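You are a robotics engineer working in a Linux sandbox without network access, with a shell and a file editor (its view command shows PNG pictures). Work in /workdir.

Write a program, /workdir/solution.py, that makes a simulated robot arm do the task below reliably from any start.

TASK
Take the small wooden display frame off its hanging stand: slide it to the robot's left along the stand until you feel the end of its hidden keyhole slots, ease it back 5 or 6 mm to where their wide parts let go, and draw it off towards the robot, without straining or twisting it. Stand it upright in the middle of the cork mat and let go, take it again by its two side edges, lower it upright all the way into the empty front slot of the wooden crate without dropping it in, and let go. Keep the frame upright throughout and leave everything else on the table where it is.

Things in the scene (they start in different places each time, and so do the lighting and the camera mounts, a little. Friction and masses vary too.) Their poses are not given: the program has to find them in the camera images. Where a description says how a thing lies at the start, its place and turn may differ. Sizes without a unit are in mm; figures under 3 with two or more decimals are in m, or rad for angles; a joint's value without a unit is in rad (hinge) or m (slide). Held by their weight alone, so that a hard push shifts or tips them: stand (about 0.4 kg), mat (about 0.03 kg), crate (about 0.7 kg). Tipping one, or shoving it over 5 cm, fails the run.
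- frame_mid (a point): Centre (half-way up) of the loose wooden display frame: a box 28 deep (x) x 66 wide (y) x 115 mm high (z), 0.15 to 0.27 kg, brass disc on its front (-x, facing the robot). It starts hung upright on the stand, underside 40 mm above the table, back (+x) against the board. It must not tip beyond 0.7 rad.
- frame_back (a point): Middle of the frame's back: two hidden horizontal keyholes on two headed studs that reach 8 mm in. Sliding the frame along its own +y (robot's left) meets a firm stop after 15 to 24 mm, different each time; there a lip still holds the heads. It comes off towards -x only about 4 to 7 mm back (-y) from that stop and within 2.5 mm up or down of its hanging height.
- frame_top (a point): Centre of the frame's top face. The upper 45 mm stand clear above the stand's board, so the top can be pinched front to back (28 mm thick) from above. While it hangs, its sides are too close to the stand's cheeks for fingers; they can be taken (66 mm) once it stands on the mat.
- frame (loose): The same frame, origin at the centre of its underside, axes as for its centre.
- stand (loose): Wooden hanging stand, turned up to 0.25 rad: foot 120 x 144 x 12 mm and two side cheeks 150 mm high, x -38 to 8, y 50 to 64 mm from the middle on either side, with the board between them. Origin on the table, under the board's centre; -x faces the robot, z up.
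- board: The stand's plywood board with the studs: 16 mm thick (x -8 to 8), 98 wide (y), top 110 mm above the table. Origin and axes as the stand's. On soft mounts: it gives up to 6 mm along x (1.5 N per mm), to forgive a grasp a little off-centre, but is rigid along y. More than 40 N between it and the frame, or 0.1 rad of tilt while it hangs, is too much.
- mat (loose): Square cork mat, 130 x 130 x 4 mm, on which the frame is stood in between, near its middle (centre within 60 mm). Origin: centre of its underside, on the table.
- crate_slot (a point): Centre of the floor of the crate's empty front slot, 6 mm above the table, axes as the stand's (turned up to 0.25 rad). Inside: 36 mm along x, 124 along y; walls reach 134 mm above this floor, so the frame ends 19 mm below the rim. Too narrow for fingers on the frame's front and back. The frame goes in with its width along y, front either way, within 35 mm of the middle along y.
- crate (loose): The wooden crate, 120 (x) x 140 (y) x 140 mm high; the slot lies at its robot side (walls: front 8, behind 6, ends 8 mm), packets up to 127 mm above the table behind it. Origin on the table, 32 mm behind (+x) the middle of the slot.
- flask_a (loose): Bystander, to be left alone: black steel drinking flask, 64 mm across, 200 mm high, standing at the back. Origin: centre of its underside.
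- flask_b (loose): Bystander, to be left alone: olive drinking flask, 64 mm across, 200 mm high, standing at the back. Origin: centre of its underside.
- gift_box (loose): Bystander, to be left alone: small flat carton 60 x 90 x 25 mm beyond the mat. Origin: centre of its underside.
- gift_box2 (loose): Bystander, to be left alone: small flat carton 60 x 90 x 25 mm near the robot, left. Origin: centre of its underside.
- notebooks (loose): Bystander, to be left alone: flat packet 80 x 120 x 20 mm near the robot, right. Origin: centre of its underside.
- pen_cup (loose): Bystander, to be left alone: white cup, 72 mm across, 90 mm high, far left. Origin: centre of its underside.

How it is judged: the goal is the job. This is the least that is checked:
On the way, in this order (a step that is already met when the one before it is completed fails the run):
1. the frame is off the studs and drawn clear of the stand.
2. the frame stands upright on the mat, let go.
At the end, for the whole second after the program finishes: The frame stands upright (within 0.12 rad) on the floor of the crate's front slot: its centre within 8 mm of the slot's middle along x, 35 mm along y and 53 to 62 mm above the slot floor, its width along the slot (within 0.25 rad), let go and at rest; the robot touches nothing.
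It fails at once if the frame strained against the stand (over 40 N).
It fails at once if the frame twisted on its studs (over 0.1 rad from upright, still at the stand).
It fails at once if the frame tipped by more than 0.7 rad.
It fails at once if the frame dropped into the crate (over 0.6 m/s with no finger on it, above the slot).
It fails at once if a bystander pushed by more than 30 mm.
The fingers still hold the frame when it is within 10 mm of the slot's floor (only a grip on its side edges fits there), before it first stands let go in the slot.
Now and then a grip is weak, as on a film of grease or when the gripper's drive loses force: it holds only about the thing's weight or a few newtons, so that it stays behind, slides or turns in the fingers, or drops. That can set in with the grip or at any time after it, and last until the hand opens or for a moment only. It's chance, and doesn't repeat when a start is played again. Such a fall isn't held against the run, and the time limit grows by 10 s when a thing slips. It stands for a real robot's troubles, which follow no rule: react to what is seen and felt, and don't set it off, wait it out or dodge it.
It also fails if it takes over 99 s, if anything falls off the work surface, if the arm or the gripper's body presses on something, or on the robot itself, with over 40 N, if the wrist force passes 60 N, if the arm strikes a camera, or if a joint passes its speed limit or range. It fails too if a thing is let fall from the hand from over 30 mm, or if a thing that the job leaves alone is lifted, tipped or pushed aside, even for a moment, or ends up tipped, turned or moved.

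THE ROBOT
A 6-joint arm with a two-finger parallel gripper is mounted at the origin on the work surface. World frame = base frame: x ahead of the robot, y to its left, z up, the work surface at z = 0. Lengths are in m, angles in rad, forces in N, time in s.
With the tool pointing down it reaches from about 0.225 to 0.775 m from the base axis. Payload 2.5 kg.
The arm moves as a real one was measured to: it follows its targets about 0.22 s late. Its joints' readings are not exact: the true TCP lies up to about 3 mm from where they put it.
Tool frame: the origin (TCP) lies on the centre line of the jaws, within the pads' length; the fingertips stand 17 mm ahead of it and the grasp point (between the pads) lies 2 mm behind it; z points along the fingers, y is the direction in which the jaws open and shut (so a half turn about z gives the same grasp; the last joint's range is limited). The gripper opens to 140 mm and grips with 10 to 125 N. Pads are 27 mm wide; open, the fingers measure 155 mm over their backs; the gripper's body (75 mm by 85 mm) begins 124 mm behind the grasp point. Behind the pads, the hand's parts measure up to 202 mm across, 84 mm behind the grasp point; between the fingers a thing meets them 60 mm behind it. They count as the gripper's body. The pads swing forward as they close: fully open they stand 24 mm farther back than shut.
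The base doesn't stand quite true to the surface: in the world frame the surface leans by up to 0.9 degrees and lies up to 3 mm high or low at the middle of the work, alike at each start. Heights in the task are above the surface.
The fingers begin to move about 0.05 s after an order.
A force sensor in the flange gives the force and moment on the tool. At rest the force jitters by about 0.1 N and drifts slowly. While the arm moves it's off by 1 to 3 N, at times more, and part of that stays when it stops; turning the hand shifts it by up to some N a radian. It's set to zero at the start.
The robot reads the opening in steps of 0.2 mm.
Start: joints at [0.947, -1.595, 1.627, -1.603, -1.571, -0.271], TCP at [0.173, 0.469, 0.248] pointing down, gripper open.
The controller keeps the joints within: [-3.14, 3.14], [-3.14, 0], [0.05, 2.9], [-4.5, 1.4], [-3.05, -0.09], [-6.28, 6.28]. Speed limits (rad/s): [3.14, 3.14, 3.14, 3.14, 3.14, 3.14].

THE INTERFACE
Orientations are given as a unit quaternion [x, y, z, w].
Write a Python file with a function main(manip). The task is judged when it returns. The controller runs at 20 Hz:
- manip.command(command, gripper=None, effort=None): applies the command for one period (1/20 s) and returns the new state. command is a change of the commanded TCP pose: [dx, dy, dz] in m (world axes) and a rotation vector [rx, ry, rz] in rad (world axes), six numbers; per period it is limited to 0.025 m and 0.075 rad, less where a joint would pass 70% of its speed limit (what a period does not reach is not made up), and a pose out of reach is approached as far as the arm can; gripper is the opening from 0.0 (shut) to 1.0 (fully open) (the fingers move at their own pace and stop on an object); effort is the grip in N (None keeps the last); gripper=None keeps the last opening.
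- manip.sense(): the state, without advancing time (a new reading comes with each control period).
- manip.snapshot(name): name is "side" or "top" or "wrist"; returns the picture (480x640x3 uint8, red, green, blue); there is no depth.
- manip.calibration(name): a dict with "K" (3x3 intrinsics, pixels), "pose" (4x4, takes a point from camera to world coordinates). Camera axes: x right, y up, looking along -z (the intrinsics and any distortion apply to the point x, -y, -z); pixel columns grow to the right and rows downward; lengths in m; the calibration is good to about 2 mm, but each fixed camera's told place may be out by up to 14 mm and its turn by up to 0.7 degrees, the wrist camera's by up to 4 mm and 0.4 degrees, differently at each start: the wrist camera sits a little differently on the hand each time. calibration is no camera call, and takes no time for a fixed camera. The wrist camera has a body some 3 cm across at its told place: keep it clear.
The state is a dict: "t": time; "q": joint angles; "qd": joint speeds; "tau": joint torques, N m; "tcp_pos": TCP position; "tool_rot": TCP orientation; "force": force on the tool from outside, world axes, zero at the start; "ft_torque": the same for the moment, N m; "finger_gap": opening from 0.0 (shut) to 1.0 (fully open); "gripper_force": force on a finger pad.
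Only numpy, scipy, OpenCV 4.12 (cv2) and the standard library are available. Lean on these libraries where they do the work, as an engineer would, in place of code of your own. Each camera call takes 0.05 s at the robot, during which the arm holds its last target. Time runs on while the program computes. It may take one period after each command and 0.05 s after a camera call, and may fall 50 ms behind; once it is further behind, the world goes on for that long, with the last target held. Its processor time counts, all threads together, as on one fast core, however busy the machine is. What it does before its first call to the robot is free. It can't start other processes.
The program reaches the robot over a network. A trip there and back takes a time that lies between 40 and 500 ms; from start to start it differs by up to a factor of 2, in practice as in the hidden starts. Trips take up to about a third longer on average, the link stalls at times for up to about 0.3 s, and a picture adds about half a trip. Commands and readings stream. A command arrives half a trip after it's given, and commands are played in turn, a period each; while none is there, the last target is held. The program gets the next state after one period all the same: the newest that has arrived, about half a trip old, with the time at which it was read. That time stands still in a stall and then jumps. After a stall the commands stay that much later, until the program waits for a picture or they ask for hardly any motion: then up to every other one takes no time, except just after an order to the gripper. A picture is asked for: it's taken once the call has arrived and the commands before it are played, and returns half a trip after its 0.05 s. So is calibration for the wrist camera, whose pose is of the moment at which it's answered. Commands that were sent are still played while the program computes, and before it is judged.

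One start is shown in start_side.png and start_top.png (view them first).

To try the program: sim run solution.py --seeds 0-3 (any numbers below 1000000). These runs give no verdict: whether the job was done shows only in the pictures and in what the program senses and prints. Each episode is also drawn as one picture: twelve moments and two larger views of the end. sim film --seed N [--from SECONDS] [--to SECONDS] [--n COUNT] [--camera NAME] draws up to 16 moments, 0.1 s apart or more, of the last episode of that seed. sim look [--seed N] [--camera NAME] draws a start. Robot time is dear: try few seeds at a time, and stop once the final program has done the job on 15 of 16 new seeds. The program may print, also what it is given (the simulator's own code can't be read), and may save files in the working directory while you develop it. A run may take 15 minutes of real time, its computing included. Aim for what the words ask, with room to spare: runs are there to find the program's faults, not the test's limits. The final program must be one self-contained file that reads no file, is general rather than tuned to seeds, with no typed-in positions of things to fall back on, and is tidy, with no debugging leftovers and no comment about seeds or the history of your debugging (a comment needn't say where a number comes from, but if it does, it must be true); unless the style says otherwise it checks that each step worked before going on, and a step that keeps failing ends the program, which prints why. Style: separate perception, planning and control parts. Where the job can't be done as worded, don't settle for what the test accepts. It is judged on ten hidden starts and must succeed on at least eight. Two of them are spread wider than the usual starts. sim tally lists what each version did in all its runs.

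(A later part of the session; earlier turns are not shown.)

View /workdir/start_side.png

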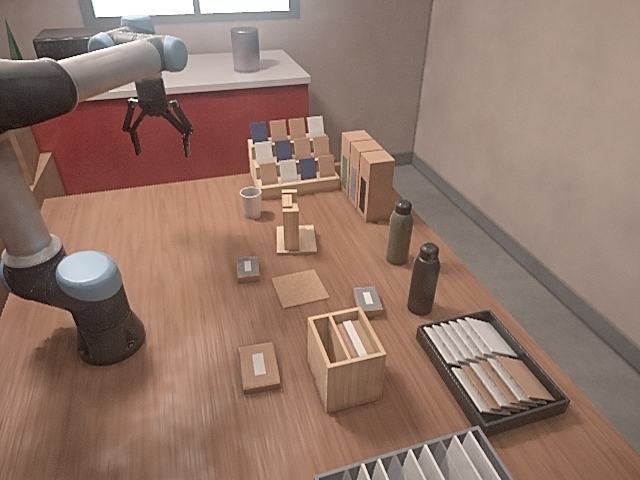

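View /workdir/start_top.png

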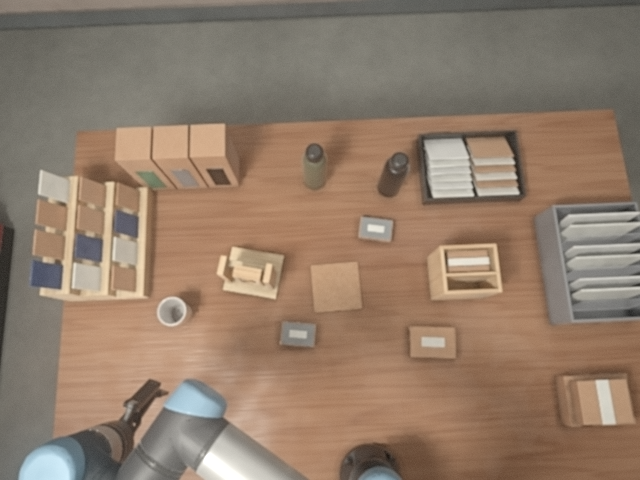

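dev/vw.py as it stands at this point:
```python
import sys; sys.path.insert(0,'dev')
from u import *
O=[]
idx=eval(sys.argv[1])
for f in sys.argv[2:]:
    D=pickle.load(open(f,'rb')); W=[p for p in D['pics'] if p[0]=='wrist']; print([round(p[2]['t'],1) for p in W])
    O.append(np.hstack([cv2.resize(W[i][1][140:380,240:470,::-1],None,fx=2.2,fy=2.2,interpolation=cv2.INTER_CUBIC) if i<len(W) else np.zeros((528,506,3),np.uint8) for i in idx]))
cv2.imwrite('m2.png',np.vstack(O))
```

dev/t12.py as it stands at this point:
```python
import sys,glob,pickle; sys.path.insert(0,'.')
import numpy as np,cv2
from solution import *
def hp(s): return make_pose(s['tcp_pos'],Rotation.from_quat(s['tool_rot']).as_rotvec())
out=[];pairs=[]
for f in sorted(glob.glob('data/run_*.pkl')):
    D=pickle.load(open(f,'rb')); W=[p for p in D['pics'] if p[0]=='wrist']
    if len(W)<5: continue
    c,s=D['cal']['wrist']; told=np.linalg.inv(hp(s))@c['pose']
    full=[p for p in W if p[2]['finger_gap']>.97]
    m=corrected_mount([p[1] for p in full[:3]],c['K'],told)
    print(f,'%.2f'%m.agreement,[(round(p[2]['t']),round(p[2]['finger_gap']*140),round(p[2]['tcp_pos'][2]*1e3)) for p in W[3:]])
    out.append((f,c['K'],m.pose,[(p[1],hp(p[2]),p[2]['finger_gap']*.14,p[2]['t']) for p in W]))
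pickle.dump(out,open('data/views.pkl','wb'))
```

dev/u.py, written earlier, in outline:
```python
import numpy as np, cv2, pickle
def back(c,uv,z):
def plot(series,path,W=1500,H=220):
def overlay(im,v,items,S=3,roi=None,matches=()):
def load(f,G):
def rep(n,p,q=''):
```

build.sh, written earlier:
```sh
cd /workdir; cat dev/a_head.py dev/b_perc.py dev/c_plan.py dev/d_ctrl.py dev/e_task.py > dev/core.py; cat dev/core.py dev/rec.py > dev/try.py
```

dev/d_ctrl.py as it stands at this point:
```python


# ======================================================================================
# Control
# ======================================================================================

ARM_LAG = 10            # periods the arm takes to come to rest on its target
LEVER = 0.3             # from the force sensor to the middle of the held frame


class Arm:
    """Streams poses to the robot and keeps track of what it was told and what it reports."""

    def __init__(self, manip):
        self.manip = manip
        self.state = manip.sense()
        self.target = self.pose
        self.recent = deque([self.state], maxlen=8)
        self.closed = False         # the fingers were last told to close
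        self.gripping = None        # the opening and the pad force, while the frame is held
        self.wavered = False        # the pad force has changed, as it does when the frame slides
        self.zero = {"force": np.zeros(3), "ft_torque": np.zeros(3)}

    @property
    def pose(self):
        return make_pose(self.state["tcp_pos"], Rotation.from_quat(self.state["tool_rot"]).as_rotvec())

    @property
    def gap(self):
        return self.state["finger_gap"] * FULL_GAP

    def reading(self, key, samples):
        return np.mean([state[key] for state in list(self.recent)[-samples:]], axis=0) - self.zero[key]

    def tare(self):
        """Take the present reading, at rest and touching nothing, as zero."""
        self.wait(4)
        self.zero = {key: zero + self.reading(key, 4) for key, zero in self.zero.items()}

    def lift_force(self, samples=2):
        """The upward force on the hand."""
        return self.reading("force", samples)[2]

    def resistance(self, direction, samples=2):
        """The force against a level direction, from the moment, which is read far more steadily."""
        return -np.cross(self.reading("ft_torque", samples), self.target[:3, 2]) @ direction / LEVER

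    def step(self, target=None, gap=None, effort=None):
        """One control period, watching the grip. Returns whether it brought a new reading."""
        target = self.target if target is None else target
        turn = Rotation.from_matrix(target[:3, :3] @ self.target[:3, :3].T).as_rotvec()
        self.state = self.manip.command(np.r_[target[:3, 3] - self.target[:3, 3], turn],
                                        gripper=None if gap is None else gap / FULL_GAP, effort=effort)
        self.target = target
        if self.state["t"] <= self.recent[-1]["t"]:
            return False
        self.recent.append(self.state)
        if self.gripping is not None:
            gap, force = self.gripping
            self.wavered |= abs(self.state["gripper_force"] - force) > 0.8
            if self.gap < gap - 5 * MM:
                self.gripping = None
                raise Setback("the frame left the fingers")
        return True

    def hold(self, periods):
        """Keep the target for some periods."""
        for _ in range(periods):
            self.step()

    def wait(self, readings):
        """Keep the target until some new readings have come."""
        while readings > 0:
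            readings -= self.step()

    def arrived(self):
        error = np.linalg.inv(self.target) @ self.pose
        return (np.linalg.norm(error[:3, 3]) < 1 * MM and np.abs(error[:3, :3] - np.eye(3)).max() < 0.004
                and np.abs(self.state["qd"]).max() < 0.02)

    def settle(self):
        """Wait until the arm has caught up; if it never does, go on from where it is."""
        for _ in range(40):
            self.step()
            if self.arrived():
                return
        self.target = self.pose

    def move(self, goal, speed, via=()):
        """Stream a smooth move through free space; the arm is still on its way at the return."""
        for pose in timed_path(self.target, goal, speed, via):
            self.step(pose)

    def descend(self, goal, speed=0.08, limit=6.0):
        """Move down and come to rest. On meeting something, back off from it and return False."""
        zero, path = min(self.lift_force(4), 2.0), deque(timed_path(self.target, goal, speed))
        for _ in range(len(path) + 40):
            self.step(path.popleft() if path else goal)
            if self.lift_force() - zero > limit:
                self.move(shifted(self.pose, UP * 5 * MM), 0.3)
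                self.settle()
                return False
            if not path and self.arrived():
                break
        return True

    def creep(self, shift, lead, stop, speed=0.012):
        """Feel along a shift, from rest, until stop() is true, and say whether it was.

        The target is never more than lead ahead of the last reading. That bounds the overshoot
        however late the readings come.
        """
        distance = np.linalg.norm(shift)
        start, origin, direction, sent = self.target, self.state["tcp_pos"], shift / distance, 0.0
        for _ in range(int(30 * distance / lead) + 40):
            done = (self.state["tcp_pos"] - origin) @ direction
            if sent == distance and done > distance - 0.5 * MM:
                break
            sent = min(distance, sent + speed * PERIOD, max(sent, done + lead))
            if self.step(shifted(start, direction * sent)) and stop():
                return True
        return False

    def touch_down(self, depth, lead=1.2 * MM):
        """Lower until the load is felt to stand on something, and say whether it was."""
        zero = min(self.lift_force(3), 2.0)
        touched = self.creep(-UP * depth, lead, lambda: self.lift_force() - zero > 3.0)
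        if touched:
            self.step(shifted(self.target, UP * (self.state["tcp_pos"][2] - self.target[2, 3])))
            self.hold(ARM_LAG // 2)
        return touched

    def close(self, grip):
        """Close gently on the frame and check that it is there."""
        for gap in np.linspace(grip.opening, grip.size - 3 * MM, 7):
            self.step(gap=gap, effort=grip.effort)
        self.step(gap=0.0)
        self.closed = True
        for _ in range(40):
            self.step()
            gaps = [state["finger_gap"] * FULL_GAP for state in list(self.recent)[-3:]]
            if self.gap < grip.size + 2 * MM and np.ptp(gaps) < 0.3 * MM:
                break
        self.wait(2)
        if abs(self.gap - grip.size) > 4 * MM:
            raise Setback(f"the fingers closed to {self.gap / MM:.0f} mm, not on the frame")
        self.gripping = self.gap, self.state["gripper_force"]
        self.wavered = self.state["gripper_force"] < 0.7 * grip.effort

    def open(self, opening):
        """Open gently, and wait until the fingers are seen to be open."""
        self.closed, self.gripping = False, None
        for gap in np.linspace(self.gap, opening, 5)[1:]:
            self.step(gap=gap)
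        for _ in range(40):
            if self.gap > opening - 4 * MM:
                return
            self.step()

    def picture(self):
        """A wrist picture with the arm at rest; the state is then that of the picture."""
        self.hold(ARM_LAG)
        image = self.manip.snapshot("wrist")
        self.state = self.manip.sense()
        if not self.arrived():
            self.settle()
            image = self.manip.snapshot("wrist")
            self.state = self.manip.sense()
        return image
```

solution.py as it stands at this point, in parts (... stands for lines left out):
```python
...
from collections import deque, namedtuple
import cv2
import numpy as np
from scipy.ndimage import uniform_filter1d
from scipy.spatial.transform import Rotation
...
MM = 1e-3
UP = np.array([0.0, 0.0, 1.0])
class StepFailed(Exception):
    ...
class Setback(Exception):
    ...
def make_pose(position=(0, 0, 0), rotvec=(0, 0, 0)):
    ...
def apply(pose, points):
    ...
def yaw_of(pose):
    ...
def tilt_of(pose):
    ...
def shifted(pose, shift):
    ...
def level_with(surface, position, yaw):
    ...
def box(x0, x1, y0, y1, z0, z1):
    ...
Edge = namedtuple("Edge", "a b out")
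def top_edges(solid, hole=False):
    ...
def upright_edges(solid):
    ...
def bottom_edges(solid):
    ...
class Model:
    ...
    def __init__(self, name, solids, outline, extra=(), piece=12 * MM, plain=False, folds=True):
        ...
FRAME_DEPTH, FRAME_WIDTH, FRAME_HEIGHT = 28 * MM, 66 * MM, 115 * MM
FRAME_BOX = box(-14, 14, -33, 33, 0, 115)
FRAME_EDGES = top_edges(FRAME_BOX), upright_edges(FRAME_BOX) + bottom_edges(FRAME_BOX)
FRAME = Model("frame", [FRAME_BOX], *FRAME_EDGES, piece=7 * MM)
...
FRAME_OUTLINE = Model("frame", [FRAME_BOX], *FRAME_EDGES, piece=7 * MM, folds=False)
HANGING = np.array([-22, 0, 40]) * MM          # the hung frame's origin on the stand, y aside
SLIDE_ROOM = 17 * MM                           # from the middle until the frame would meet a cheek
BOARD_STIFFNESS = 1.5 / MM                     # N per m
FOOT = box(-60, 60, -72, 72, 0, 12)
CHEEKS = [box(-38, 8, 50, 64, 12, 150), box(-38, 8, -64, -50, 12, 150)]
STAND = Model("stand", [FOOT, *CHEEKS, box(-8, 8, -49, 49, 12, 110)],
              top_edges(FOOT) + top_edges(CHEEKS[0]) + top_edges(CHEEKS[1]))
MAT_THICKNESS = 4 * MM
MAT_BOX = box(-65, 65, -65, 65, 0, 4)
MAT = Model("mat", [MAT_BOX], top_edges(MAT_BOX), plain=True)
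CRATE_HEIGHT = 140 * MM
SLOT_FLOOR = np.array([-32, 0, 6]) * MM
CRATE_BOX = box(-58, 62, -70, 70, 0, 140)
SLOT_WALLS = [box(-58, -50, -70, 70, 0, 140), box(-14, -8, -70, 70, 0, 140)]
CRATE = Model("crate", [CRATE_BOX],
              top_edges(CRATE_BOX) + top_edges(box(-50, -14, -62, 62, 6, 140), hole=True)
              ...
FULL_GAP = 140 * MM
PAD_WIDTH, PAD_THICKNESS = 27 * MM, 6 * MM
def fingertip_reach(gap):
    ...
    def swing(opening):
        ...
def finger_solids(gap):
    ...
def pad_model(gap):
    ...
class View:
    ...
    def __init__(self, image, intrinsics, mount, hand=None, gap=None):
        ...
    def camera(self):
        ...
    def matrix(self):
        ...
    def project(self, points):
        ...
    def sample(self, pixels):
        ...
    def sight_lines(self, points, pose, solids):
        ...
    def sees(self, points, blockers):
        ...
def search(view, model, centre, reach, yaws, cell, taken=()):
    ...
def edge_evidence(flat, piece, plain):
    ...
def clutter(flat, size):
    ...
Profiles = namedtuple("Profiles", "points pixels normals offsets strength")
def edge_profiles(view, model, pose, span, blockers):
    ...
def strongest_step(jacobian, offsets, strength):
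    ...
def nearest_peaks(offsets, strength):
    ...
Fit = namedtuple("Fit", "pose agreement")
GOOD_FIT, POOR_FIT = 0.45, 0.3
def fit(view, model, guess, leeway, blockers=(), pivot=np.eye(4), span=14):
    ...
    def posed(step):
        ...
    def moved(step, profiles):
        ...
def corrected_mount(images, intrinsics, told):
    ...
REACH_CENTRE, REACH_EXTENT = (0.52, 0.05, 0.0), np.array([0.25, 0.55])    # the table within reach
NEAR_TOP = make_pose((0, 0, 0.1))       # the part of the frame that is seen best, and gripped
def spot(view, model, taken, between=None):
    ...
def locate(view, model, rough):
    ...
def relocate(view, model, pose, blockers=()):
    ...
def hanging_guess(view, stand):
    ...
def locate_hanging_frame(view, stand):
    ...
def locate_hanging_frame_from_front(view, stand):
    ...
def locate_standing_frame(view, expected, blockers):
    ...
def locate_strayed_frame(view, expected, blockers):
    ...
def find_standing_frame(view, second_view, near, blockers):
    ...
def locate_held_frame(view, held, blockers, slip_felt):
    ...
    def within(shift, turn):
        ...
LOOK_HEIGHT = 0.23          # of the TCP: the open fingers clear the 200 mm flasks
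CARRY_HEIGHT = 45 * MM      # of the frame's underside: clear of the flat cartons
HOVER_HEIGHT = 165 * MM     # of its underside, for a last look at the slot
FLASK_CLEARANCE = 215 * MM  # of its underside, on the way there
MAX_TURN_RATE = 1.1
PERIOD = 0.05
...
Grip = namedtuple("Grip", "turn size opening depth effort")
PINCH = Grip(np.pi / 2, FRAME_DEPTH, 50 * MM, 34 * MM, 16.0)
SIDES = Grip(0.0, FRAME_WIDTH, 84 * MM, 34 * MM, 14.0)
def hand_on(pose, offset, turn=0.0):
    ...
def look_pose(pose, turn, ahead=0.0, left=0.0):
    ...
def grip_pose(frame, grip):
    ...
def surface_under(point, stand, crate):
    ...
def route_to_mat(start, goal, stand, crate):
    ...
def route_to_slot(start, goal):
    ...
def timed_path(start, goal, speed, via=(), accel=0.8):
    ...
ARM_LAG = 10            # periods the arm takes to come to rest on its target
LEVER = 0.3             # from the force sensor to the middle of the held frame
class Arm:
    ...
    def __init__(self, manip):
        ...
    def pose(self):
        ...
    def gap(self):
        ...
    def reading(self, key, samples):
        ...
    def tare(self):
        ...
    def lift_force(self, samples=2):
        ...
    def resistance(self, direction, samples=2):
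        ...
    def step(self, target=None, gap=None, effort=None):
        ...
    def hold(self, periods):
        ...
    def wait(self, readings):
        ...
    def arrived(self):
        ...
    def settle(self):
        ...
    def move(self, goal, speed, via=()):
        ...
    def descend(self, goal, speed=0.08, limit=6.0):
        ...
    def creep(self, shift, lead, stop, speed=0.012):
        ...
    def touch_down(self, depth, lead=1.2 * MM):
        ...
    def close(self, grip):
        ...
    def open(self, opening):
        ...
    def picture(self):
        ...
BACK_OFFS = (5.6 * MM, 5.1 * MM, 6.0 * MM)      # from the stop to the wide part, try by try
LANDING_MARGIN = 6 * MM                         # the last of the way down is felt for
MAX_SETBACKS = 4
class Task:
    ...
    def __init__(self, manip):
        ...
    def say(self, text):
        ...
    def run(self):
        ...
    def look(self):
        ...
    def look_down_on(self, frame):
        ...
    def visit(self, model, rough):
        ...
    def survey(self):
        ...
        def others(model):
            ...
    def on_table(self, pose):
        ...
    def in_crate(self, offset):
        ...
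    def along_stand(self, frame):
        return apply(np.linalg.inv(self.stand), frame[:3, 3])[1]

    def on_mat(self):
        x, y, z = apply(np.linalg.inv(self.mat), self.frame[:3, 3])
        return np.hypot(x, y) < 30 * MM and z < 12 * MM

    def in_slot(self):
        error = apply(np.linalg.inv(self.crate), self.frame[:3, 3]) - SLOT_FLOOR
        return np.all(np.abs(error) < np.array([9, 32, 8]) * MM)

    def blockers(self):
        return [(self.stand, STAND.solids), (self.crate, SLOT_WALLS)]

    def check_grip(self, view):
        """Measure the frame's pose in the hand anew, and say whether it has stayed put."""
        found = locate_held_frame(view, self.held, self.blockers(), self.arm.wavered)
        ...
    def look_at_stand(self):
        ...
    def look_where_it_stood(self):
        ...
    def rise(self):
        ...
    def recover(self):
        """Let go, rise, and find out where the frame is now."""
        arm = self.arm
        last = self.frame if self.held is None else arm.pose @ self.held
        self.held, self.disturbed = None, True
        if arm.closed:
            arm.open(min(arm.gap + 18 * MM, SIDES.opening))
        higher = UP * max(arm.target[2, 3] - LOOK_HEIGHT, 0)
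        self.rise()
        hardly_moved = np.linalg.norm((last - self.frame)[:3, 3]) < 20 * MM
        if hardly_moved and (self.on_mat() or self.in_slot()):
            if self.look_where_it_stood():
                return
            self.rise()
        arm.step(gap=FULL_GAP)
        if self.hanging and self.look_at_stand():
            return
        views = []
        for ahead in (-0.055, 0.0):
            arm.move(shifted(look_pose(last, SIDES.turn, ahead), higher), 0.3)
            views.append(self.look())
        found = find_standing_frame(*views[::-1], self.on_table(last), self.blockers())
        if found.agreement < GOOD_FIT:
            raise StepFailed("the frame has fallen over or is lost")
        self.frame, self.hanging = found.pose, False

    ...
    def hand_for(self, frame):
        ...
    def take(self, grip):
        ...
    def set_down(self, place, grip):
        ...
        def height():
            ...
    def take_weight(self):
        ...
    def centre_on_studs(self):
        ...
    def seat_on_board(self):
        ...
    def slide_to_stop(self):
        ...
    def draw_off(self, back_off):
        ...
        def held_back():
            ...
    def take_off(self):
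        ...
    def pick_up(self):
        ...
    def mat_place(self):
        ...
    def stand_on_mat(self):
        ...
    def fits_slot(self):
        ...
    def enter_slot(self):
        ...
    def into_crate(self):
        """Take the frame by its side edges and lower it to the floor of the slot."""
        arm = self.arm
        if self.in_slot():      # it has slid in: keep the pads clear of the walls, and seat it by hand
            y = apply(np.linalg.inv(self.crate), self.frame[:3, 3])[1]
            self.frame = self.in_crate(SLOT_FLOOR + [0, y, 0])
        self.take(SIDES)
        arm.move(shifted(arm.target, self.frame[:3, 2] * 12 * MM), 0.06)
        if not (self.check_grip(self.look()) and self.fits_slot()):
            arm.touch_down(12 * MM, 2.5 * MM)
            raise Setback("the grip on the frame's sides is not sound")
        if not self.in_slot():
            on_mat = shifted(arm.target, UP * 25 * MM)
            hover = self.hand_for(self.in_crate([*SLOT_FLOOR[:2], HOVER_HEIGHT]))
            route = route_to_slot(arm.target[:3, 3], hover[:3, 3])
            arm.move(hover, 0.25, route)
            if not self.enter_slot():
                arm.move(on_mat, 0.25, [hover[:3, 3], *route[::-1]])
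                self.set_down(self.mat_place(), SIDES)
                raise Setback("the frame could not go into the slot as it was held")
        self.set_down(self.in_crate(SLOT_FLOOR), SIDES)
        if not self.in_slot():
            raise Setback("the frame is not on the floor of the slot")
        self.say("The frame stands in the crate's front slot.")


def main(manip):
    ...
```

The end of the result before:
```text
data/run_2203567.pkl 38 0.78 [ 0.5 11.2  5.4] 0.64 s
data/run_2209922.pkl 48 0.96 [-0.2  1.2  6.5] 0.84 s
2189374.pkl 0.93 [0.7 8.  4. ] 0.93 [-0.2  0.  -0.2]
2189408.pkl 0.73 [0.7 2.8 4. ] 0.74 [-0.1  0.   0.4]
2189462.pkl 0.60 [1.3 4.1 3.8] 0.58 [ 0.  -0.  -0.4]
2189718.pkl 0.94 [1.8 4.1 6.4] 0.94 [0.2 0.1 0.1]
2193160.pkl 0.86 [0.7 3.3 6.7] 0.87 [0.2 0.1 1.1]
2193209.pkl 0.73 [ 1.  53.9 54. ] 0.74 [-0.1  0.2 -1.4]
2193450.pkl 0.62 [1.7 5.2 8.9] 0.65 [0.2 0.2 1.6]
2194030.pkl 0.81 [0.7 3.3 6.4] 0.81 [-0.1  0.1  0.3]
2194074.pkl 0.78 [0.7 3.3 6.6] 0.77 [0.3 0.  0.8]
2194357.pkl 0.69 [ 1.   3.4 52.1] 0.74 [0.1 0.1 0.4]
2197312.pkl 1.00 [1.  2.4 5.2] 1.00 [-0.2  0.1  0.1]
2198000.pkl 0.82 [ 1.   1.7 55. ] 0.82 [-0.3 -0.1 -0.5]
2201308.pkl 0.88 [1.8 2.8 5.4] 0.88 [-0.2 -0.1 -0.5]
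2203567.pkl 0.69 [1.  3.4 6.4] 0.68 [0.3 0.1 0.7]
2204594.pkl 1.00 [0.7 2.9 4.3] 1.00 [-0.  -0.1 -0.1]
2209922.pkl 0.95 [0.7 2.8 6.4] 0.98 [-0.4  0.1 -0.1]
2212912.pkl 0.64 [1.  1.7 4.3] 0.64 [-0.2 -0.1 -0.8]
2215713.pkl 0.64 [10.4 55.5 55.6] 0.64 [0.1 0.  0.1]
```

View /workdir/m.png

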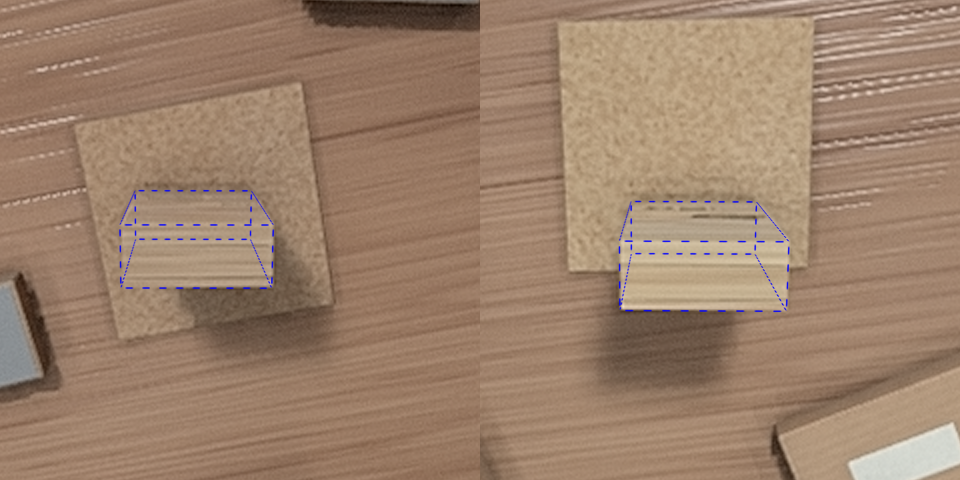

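```bash
cd /workdir && cp dev/try.py dev/f2.py; cat >> dev/f2.py <<'E'
FAULTS=[dict(grip=2,when=lambda d,t:d[2]>.0005,n=14,gap=2.5),
        dict(grip=3,when=lambda d,t:np.hypot(*d[:2])>.1 and d[2]<.03,n=14,gap=5)]
E
sim run dev/f2.py --seeds 106 2>&1 | tail -60
```

```text
seed 106: ran (55.52 s, 0.65 s of it while the program computed)
  peaks (forces smoothed over 0.04 s; joint_speed as a share of its limit): {'wrist_N': 20.29, 'joint_speed': 0.53}
  printed:
           mount [-0.7  0.4 -1. ][0.0002 0.0013 0.0019] 1.00
           crate [495.8 229.8   0.2][ 0.0009 -0.0027 -0.1484] 0.99
           mat [517.6 -69.9  -0.2][-0.0011 -0.0027  0.3187] 1.00
           stand [ 492.7 -345.3    6.9][-0.009   0.0064 -0.0091] 0.93
           hanging [-22.2  -7.8  40. ][ 0.0007 -0.0039 -0.0002] 0.54
    [  7.8 s] Found the stand with the frame, the mat and the crate.
           board -0.18
           stop 13.95 1.63
           on stand [-22.7  11.8  40.8][-0.0019  0.0012 -0.    ]
           backed 0.15 0.33
    [ 22.0 s] The frame is off the studs.
           in hand [-0.1 -0.2 -0.9][ 0.0019 -0.0039  0.0002] 0.66 False
           down at [ 0.0336  0.0421 -0.0164]
           stands [ 0.5  0.2 -0.1][ 0.     -0.0012 -0.0044] 0.70
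    [ 31.4 s] The frame stands on the mat.
       INJECT 34.6333
           in hand [ -0.3  -1.2 -13.8][-0.0001 -0.0005 -0.002 ] 0.83 True
    [ 36.1 s] Setback: the grip on the frame's sides is not sound.
           still there? [-0.2  0.5 -0.3][ 0.     -0.0004 -0.0033] 0.62
           in hand [ 0.3  0.1 -0.8][-0.0008  0.0015 -0.0001] 0.84 False
           in hand [0.6 0.4 1.6][-0.0009  0.001   0.001 ] 0.91 False
       INJECT 50.2333
           in hand [-0.8  0.1 -4.4][-0.0004 -0.0001 -0.001 ] 1.00 True
           down at [-0.8123  0.1629  1.0743]
           stands [-1.4 -0.1  0.8][-0.0005 -0.0004  0.0023] 0.93
    [ 54.1 s] The frame stands in the crate's front slot.
    end t=54.1 /workdir/data/run_2218699.pkl
seed 106 drawn, picture: /workdir/pics/film_42_106.png
1 run
```

```bash
cd /workdir && cp dev/try.py dev/f2.py; cat >> dev/f2.py <<'E'
FAULTS=[dict(grip=g,when=lambda d,t:np.hypot(*d[:2])>.1 and .06<d[2]<.1 and t>5 and not any(f.get('done') for f in FAULTS),n=20,gap=6) for g in (2,3)]
E
sim run dev/f2.py --seeds 108 2>&1 | tail -60
```

```text
seed 108: stopped at 41.69 s: the force at the wrist passed 60 N (41.69 s, 0.66 s of it while the program computed)
  peaks (forces smoothed over 0.04 s; joint_speed as a share of its limit): {'wrist_N': 63.19, 'joint_speed': 0.45}
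  printed:
           mount [-0.2  2.4  3.3][0.0006 0.     0.0017] 1.00
           crate [ 459.9 -350.2    5.9][-0.0068  0.0011  0.2026] 0.98
           mat [523.9  63.8  -1.7][-0.0001 -0.0018  0.0189] 1.00
           stand [501.3 271.2   0.8][-0.0079  0.0013 -0.0682] 0.91
           hanging [-23.9  -9.   40. ][-0.0004 -0.0002 -0.0007] 0.80
    [  8.4 s] Found the stand with the frame, the mat and the crate.
           board 0.03
           stop 14.02 1.37
           on stand [-22.8  12.2  40.6][-0.0016 -0.0004  0.0028]
           backed 0.03 0.11
    [ 21.3 s] The frame is off the studs.
           in hand [ 0.3 -0.5 -0.9][-0.0016 -0.0084 -0.0003] 0.95 False
           down at [ 0.0148  0.0407 -0.2689]
           stands [-0.1  0.1 -0.7][-0.      0.0004 -0.0019] 0.63
    [ 30.2 s] The frame stands on the mat.
           in hand [ 0.2 -0.1  0. ][-0.0005 -0.0015  0.0013] 0.86 False
           in hand [0.1 0.1 0. ][-0.0013 -0.006  -0.0015] 0.85 False
       INJECT 40.8583
seed 108 drawn, picture: /workdir/pics/film_43_108.png
1 run
```

```bash
cd /workdir && sim film --seed 108 --from 40.2 --to 41.7 --n 16 --camera wrist; ls -t data/*.pkl | head -2
```

```text
picture: /workdir/pics/part_6_108.png
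data/run_2218699.pkl
data/views.pkl
```

View /workdir/pics/part_6_108.png

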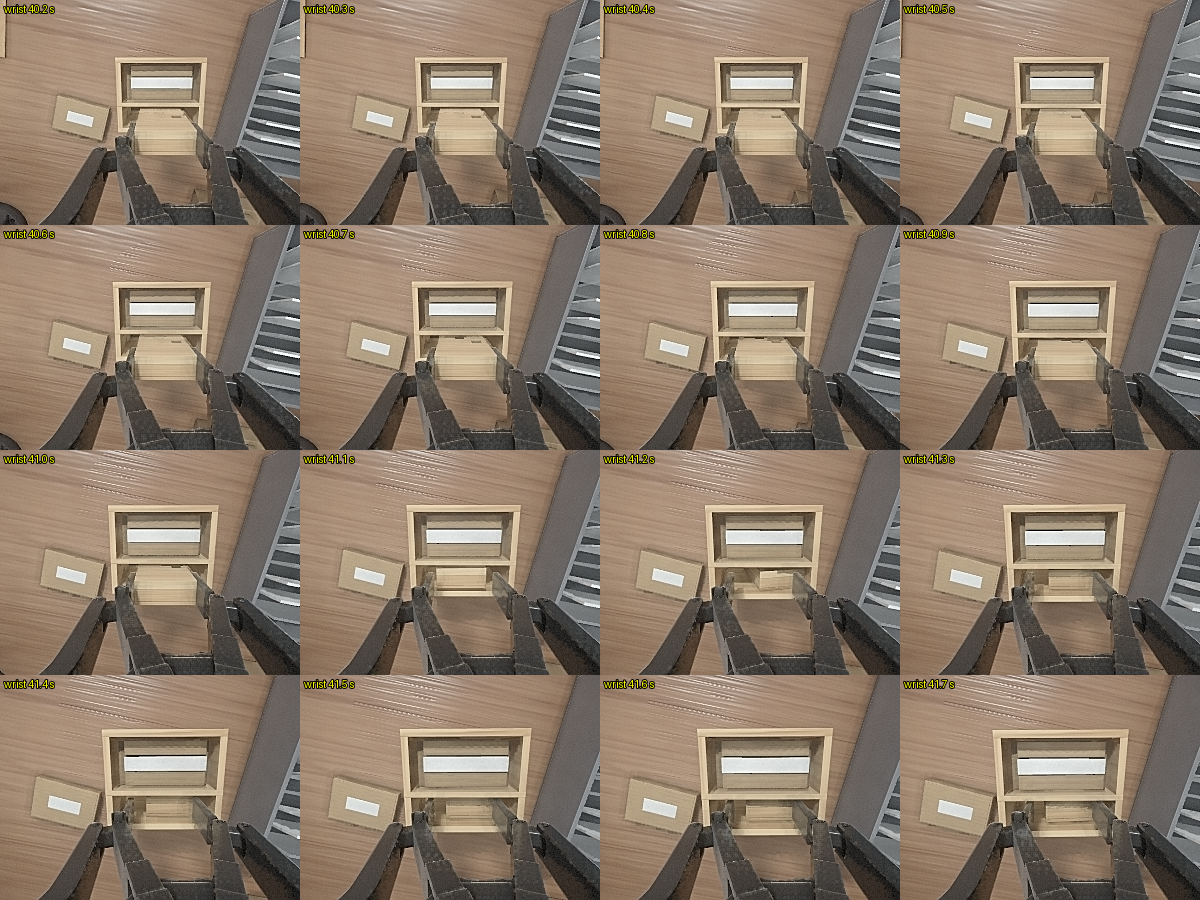

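```bash
cd /workdir && python3 - <<'E'
p='dev/d_ctrl.py'; s=open(p).read()
old='''                self.gripping = None
                raise Setback("the frame left the fingers")
'''
new='''                self.gripping = None
                if self.target[2, 3] < self.pose[2, 3]:     # do not follow it down
                    self.move(shifted(self.pose, UP * 10 * MM), 0.45, accel=3.0)
                raise Setback("the frame left the fingers")
'''
assert old in s
s=s.replace(old,new)
s=s.replace('''    def move(self, goal, speed, via=()):''','''    def move(self, goal, speed, via=(), accel=0.8):''')
s=s.replace("timed_path(self.target, goal, speed, via):","timed_path(self.target, goal, speed, via, accel):")
open('/tmp/d_new.py','w').write(s)
E
python3 - <<'E'
import sys; sys.path.insert(0,'/workdir')
from solution import *
for d in (.01,.03,.05):
    p=timed_path(np.eye(4),make_pose((0,0,d)),.45,accel=3.0); print(np.diff([0]+[x[2,3] for x in p]).round(4))
    p=timed_path(np.eye(4),make_pose((0,0,d)),.3); print('  ',np.diff([0]+[x[2,3] for x in p]).round(4))
E
```

```text
[0.0025 0.005  0.0025]
   [0.0011 0.0022 0.0033 0.0022 0.0011]
[0.0033 0.0067 0.01   0.0067 0.0033]
   [0.0019 0.0038 0.0056 0.0075 0.0056 0.0037 0.0019]
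[0.0056 0.0111 0.0167 0.0111 0.0056]
   [0.0014 0.0028 0.0042 0.0056 0.0069 0.0083 0.0069 0.0056 0.0042 0.0028
 0.0014]
```

```bash
cd /workdir && cp dev/try.py dev/f2.py; cat >> dev/f2.py <<'E'
FAULTS=[dict(grip=g,when=lambda d,t:np.hypot(*d[:2])>.1 and .06<d[2]<.127 and t>5 and not any(f.get('done') for f in FAULTS),n=3,gap=6) for g in (2,3)]
E
sim run dev/f2.py --seeds 108 2>&1 | tail -30
```

```text
seed 108: ran (45.72 s, 0.89 s of it while the program computed)
  peaks (forces smoothed over 0.04 s; joint_speed as a share of its limit): {'wrist_N': 12.35, 'joint_speed': 0.45}
  printed:
           mount [-0.2  2.4  3.3][0.0006 0.0001 0.0019] 1.00
           crate [ 459.9 -350.2    5.9][-0.0066  0.0008  0.2027] 0.98
           mat [523.9  63.8  -1.8][-0.0002 -0.0018  0.0189] 1.00
           stand [501.3 271.2   0.8][-0.0076  0.0015 -0.0679] 0.92
           hanging [-23.9  -9.   40. ][-0.0008 -0.0002 -0.0012] 0.80
    [  8.5 s] Found the stand with the frame, the mat and the crate.
           board 0.05
           stop 13.81 1.37
           on stand [-22.8  12.2  40.5][-0.0014 -0.0004  0.0024]
           backed 0.03 0.14
    [ 21.3 s] The frame is off the studs.
           in hand [ 0.3 -0.4 -0.9][-0.0016 -0.0085 -0.0006] 0.95 False
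           down at [ 0.0162  0.0402 -0.2628]
           stands [-0.1  0.1 -0.7][-0.      0.0002 -0.0025] 0.64
    [ 30.2 s] The frame stands on the mat.
           in hand [ 0.2 -0.1  0. ][-0.0009 -0.0009  0.0012] 0.89 False
           in hand [ 0.1  0.1 -0. ][-0.0012 -0.0057 -0.0011] 0.85 False
       INJECT 40.35
    [ 40.7 s] Setback: the frame left the fingers.
           standing? [ 412.  -370.    12.6][-0.0062  0.0027  0.2122] 0.44
    Stopped: the frame has fallen over or is lost.
    end t=44.4 /workdir/data/run_2220653.pkl
seed 108 drawn, picture: /workdir/pics/film_44_108.png
1 run
```

```bash
cd /workdir && python3 dev/vw.py "[-3,-2,-1]" data/run_2220653.pkl; python3 - <<'E'
import pickle,numpy as np
D=pickle.load(open('/workdir/data/run_2220653.pkl','rb'))
for c,g,s in D['log']:
    if 40.2<s['t']<41.8: print('%.2f'%s['t'],(s['tcp_pos']*1e3).round(1),round(s['finger_gap']*140,1),round(s['gripper_force'],1),s['force'].round(1),g)
E
```

View /workdir/m2.png

```text
[3.8, 6.0, 7.9, 17.8, 24.2, 30.2, 34.0, 37.8, 42.9, 44.2]
40.25 [ 428.7 -354.7  230.7] 65.6 14.7 [ 1.4 -1.8 -1.8] None
40.30 [ 428.7 -354.7  228.5] 65.6 14.7 [ 1.6 -2.2 -1.5] None
40.35 [ 428.7 -354.7  225.7] 65.6 14.7 [ 1.4 -1.8 -1.3] None
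40.40 [ 428.7 -354.8  222.5] 65.6 14.7 [ 1.8 -2.1 -2. ] 0.5111785714285714
40.45 [ 428.7 -354.8  219. ] 65.6 14.7 [ 1.6 -2.2 -2.4] None
40.50 [ 428.7 -354.8  215.4] 66.5 0.1 [ 1.4 -2.3 -0.5] None
40.55 [ 428.7 -354.9  211.8] 71.3 0.0 [ 2.1 -2.3 -0.2] 0.0
40.60 [ 428.8 -355.   208. ] 71.6 0.0 [ 1.5 -2.6  0.2] None
40.65 [ 428.8 -355.   204.2] 70.7 0.0 [ 1.6 -1.9  0.3] None
40.70 [ 428.8 -355.   200.3] 59.7 0.0 [ 1.9 -1.2  0.6] None
40.75 [ 428.8 -355.   196.4] 47.1 0.0 [ 2.2 -1.8  0.7] 0.45839285714285705
40.80 [ 428.8 -355.1  192.5] 34.7 0.0 [ 1.7 -1.7  0.5] 0.49053571428571424
40.85 [ 428.8 -355.1  188.6] 25.1 0.0 [ 1.7 -1.5 -0.5] 0.5226785714285713
40.90 [ 428.7 -355.1  184.9] 36.3 0.0 [ 1.5 -1.9  0.2] 0.5548214285714285
40.95 [ 428.7 -355.   182.1] 48.7 0.0 [ 1.2 -1.6 -0.2] None
41.00 [ 428.7 -355.   180.1] 61.2 0.0 [ 1.2 -1.9  0.2] None
41.05 [ 428.7 -355.1  178.8] 73.6 0.0 [ 1.1 -1.7  0.5] None
41.10 [ 428.7 -355.1  177.9] 77.5 0.0 [ 1.2 -2.2 -0.2] None
41.15 [ 428.7 -355.1  177.3] 77.7 0.0 [ 1.6 -2.1 -0.3] None
41.20 [ 428.7 -355.1  176.9] 77.7 0.0 [ 1.6 -1.9  0.1] None
41.25 [ 428.7 -355.1  176.7] 77.7 0.0 [ 1.3 -1.9 -0.2] None
41.30 [ 428.7 -355.1  176.6] 77.7 0.0 [ 1.3 -2.2 -0.3] None
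41.35 [ 428.6 -355.   177.1] 77.7 0.0 [ 1.4 -2.3 -0.5] None
41.40 [ 428.6 -355.   178.5] 77.7 0.0 [ 1.6 -2.4 -1. ] None
41.45 [ 428.6 -355.   181. ] 77.7 0.0 [ 1.8 -1.9 -1.3] None
41.50 [ 428.6 -355.   184.6] 77.7 0.0 [ 1.2 -1.5 -1.3] None
41.55 [ 428.7 -355.1  189.2] 77.7 0.0 [ 1.1 -1.8 -0.5] None
41.60 [ 428.7 -355.2  194.6] 77.7 0.0 [ 1.9 -2.7 -0.6] None
41.65 [ 428.8 -355.2  200.4] 77.7 0.0 [ 1.8 -2.  -0.2] None
41.70 [ 428.8 -355.3  206.4] 77.7 0.0 [ 2.3 -2.2 -0.5] 1.0
41.75 [ 428.9 -355.3  212.1] 77.7 0.0 [ 2.1 -1.8 -0.6] None
```

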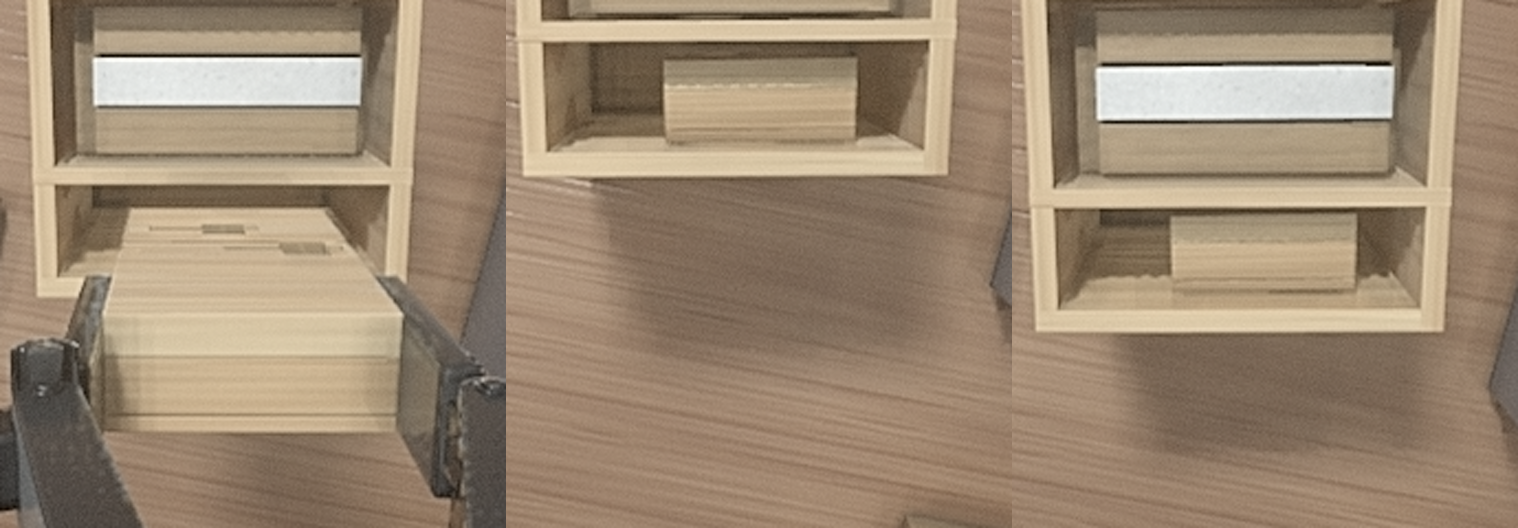

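```bash
cd /workdir && python3 dev/t12.py >/dev/null; cat > dev/t17.py <<'E'
import sys,pickle,time; sys.path.insert(0,'.'); sys.path.insert(0,'dev')
from solution import *
from u import overlay
f,K,m,W=pickle.load(open('data/views.pkl','rb'))[-1]
crate=make_pose((.4599,-.3502,.0059),(-.0066,.0008,.2027))
v=[View(w[0],K,m,w[1],w[2]) for w in (W[-1],W[-2])]
bl=[(crate,SLOT_WALLS)]; O=[]
ci=np.linalg.inv(crate)
c2=relocate(v[0],CRATE,crate); print((ci@c2)[:3,3]*1e3)
near=crate@make_pose((-.032,0,0))
def show(n,F): print(n,'%.2f'%F.agreement,((ci@F.pose)[:3,3]*1e3).round(1),cv2.Rodrigues((ci@F.pose)[:3,:3])[0].ravel())
for z in (4,6):
    a=locate_strayed_frame(v[0],shifted(near,UP*z*MM),bl); show('first',a)
    b=fit(v[1], FRAME, a.pose, [0.5 * MM, 0.5 * MM, 1 * MM, 0.002, 0.002, 0.01],bl, NEAR_TOP, span=3); show('second',b)
    c=locate_strayed_frame(v[1],shifted(near,UP*z*MM),bl); show('front first',c)
    O.append(np.hstack([overlay(W[-1][0],v[0],[(FRAME,a.pose)],3,(240,140,470,330)),overlay(W[-2][0],v[1],[(FRAME,c.pose)],3,(240,100,470,290))]))
for level in np.array([3, 12, 23]) * MM:
    r=search(v[0], FRAME, near[:3, 3] + UP * level, np.array([0.05, 0.05]),yaw_of(near) + np.arange(-6, 7) * 0.06, 1.2 * MM); show('search',Fit(r,0))
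cv2.imwrite('m.png',np.vstack(O))
E
python3 dev/t17.py
```

View /workdir/m.png

```text
[-0.6282 -0.0617  0.0552]
first 0.52 [-32.5  -9.7   7.4] [-0.0001  0.0002  0.0065]
second 0.54 [-31.2  -9.5   7.6] [-0.0002  0.0017  0.0038]
front first 0.87 [-31.1  -9.4   8.2] [-0.0001  0.0102  0.0024]
first 0.52 [-32.4  -9.6   8.1] [0.     0.0002 0.0065]
second 0.54 [-31.2  -9.5   8.2] [-0.0001  0.0021  0.004 ]
front first 0.87 [-31.1  -9.3   9. ] [0.     0.0102 0.003 ]
search 0.00 [-35.6  -9.6   2.9] [ 0.0065 -0.0015 -0.    ]
search 0.00 [-3.2 21.5 12.2] [ 0.0065 -0.0015 -0.    ]
search 0.00 [-2.  20.3 23.2] [ 0.0065 -0.0015 -0.    ]
```

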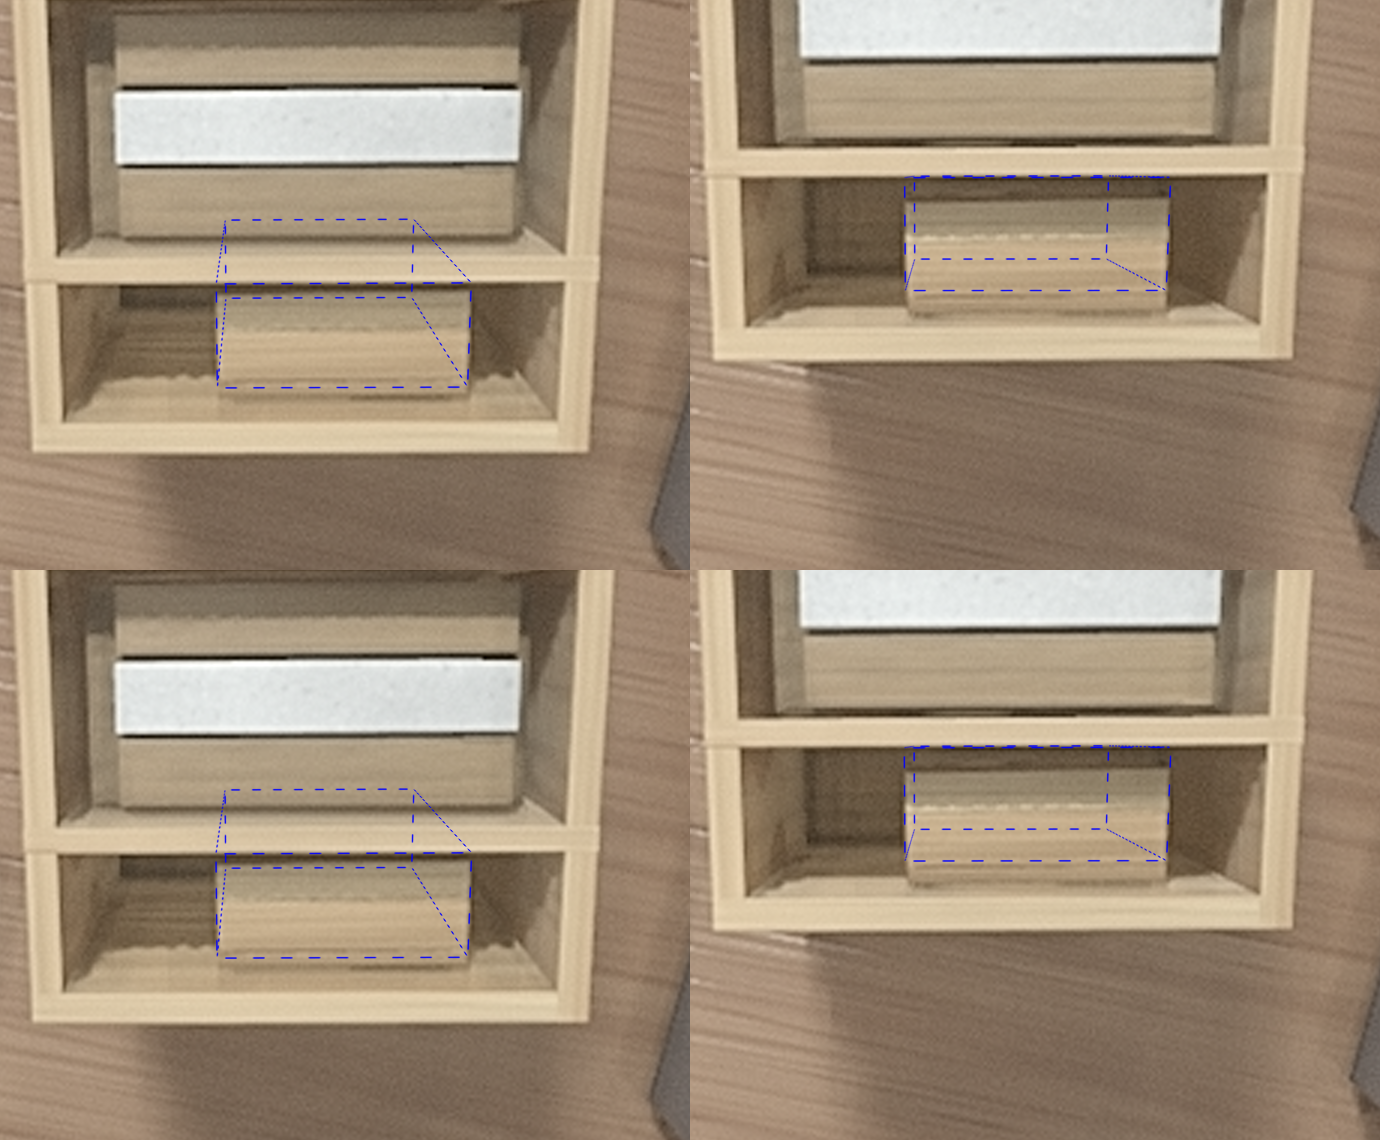

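```bash
cd /workdir && python3 - <<'E'
p='dev/e_task.py'; s=open(p).read()
old=s[s.index("    def in_slot(self):"):s.index("    def blockers(self):")]
new='''    def from_slot(self, frame):
        return apply(np.linalg.inv(self.crate), frame[:3, 3]) - SLOT_FLOOR

    def in_slot(self):
        """Whether the frame is on the slot's floor; along x the walls place it better than a picture."""
        return np.all(np.abs(self.from_slot(self.frame)) < np.array([20, 32, 8]) * MM)

'''
s=s.replace(old,new)
old='''        self.held, self.disturbed = None, True
'''
new='''        if np.all(np.abs(self.from_slot(last)) < np.array([9, 32, 132]) * MM):      # below the rim
            last = self.frame = self.in_crate(SLOT_FLOOR)
        self.held, self.disturbed = None, True
'''
s=s.replace(old,new)
old='''            y = apply(np.linalg.inv(self.crate), self.frame[:3, 3])[1]
            self.frame = self.in_crate(SLOT_FLOOR + [0, y, 0])
'''
new='''            y = self.from_slot(self.frame)[1]
            if abs(y) > 12 * MM:
                raise StepFailed("the frame slid into the slot and stands too far along it to take again")
            self.frame = self.in_crate(SLOT_FLOOR + [0, 0.7 * y, 0])
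'''
assert old in s
s=s.replace(old,new)
open(p,'w').write(s)
E
sh dev/build.sh; awk 'length>108' solution.py; cp dev/try.py dev/f2.py; cat >> dev/f2.py <<'E'
FAULTS=[dict(grip=g,when=lambda d,t:np.hypot(*d[:2])>.1 and .06<d[2]<.127 and t>5 and not any(f.get('done') for f in FAULTS),n=3,gap=6) for g in (2,3)]
E
sim run dev/f2.py --seeds 108 2>&1 | tail -18
```

```text
           stop 13.85 1.37
           on stand [-22.8  12.2  40.6][-0.0015 -0.0004  0.0027]
           backed 0.06 0.11
    [ 21.4 s] The frame is off the studs.
           in hand [ 0.3 -0.5 -1. ][-0.0019 -0.009  -0.0006] 0.92 False
           down at [ 0.0163  0.039  -0.3307]
           stands [-0.1  0.1 -0.4][-0.0001 -0.0003 -0.0006] 0.64
    [ 30.3 s] The frame stands on the mat.
           in hand [ 0.1 -0.1 -0.4][-0.0004 -0.0014  0.0005] 0.87 False
           in hand [0.1 0.1 0. ][-0.0015 -0.0059 -0.0007] 0.85 False
       INJECT 40.5833
    [ 40.9 s] Setback: the frame left the fingers.
           still there? [-21.1  -4.2   1.5][ 0.0002 -0.0002  0.0228] 0.09
           standing? [ 428.6 -376.8   13.7][-0.006   0.003   0.2346] 0.53
    Stopped: the frame slid into the slot and stands too far along it to take again.
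    end t=46.4 /workdir/data/run_2222223.pkl
seed 108 drawn, picture: /workdir/pics/film_45_108.png
1 run
```

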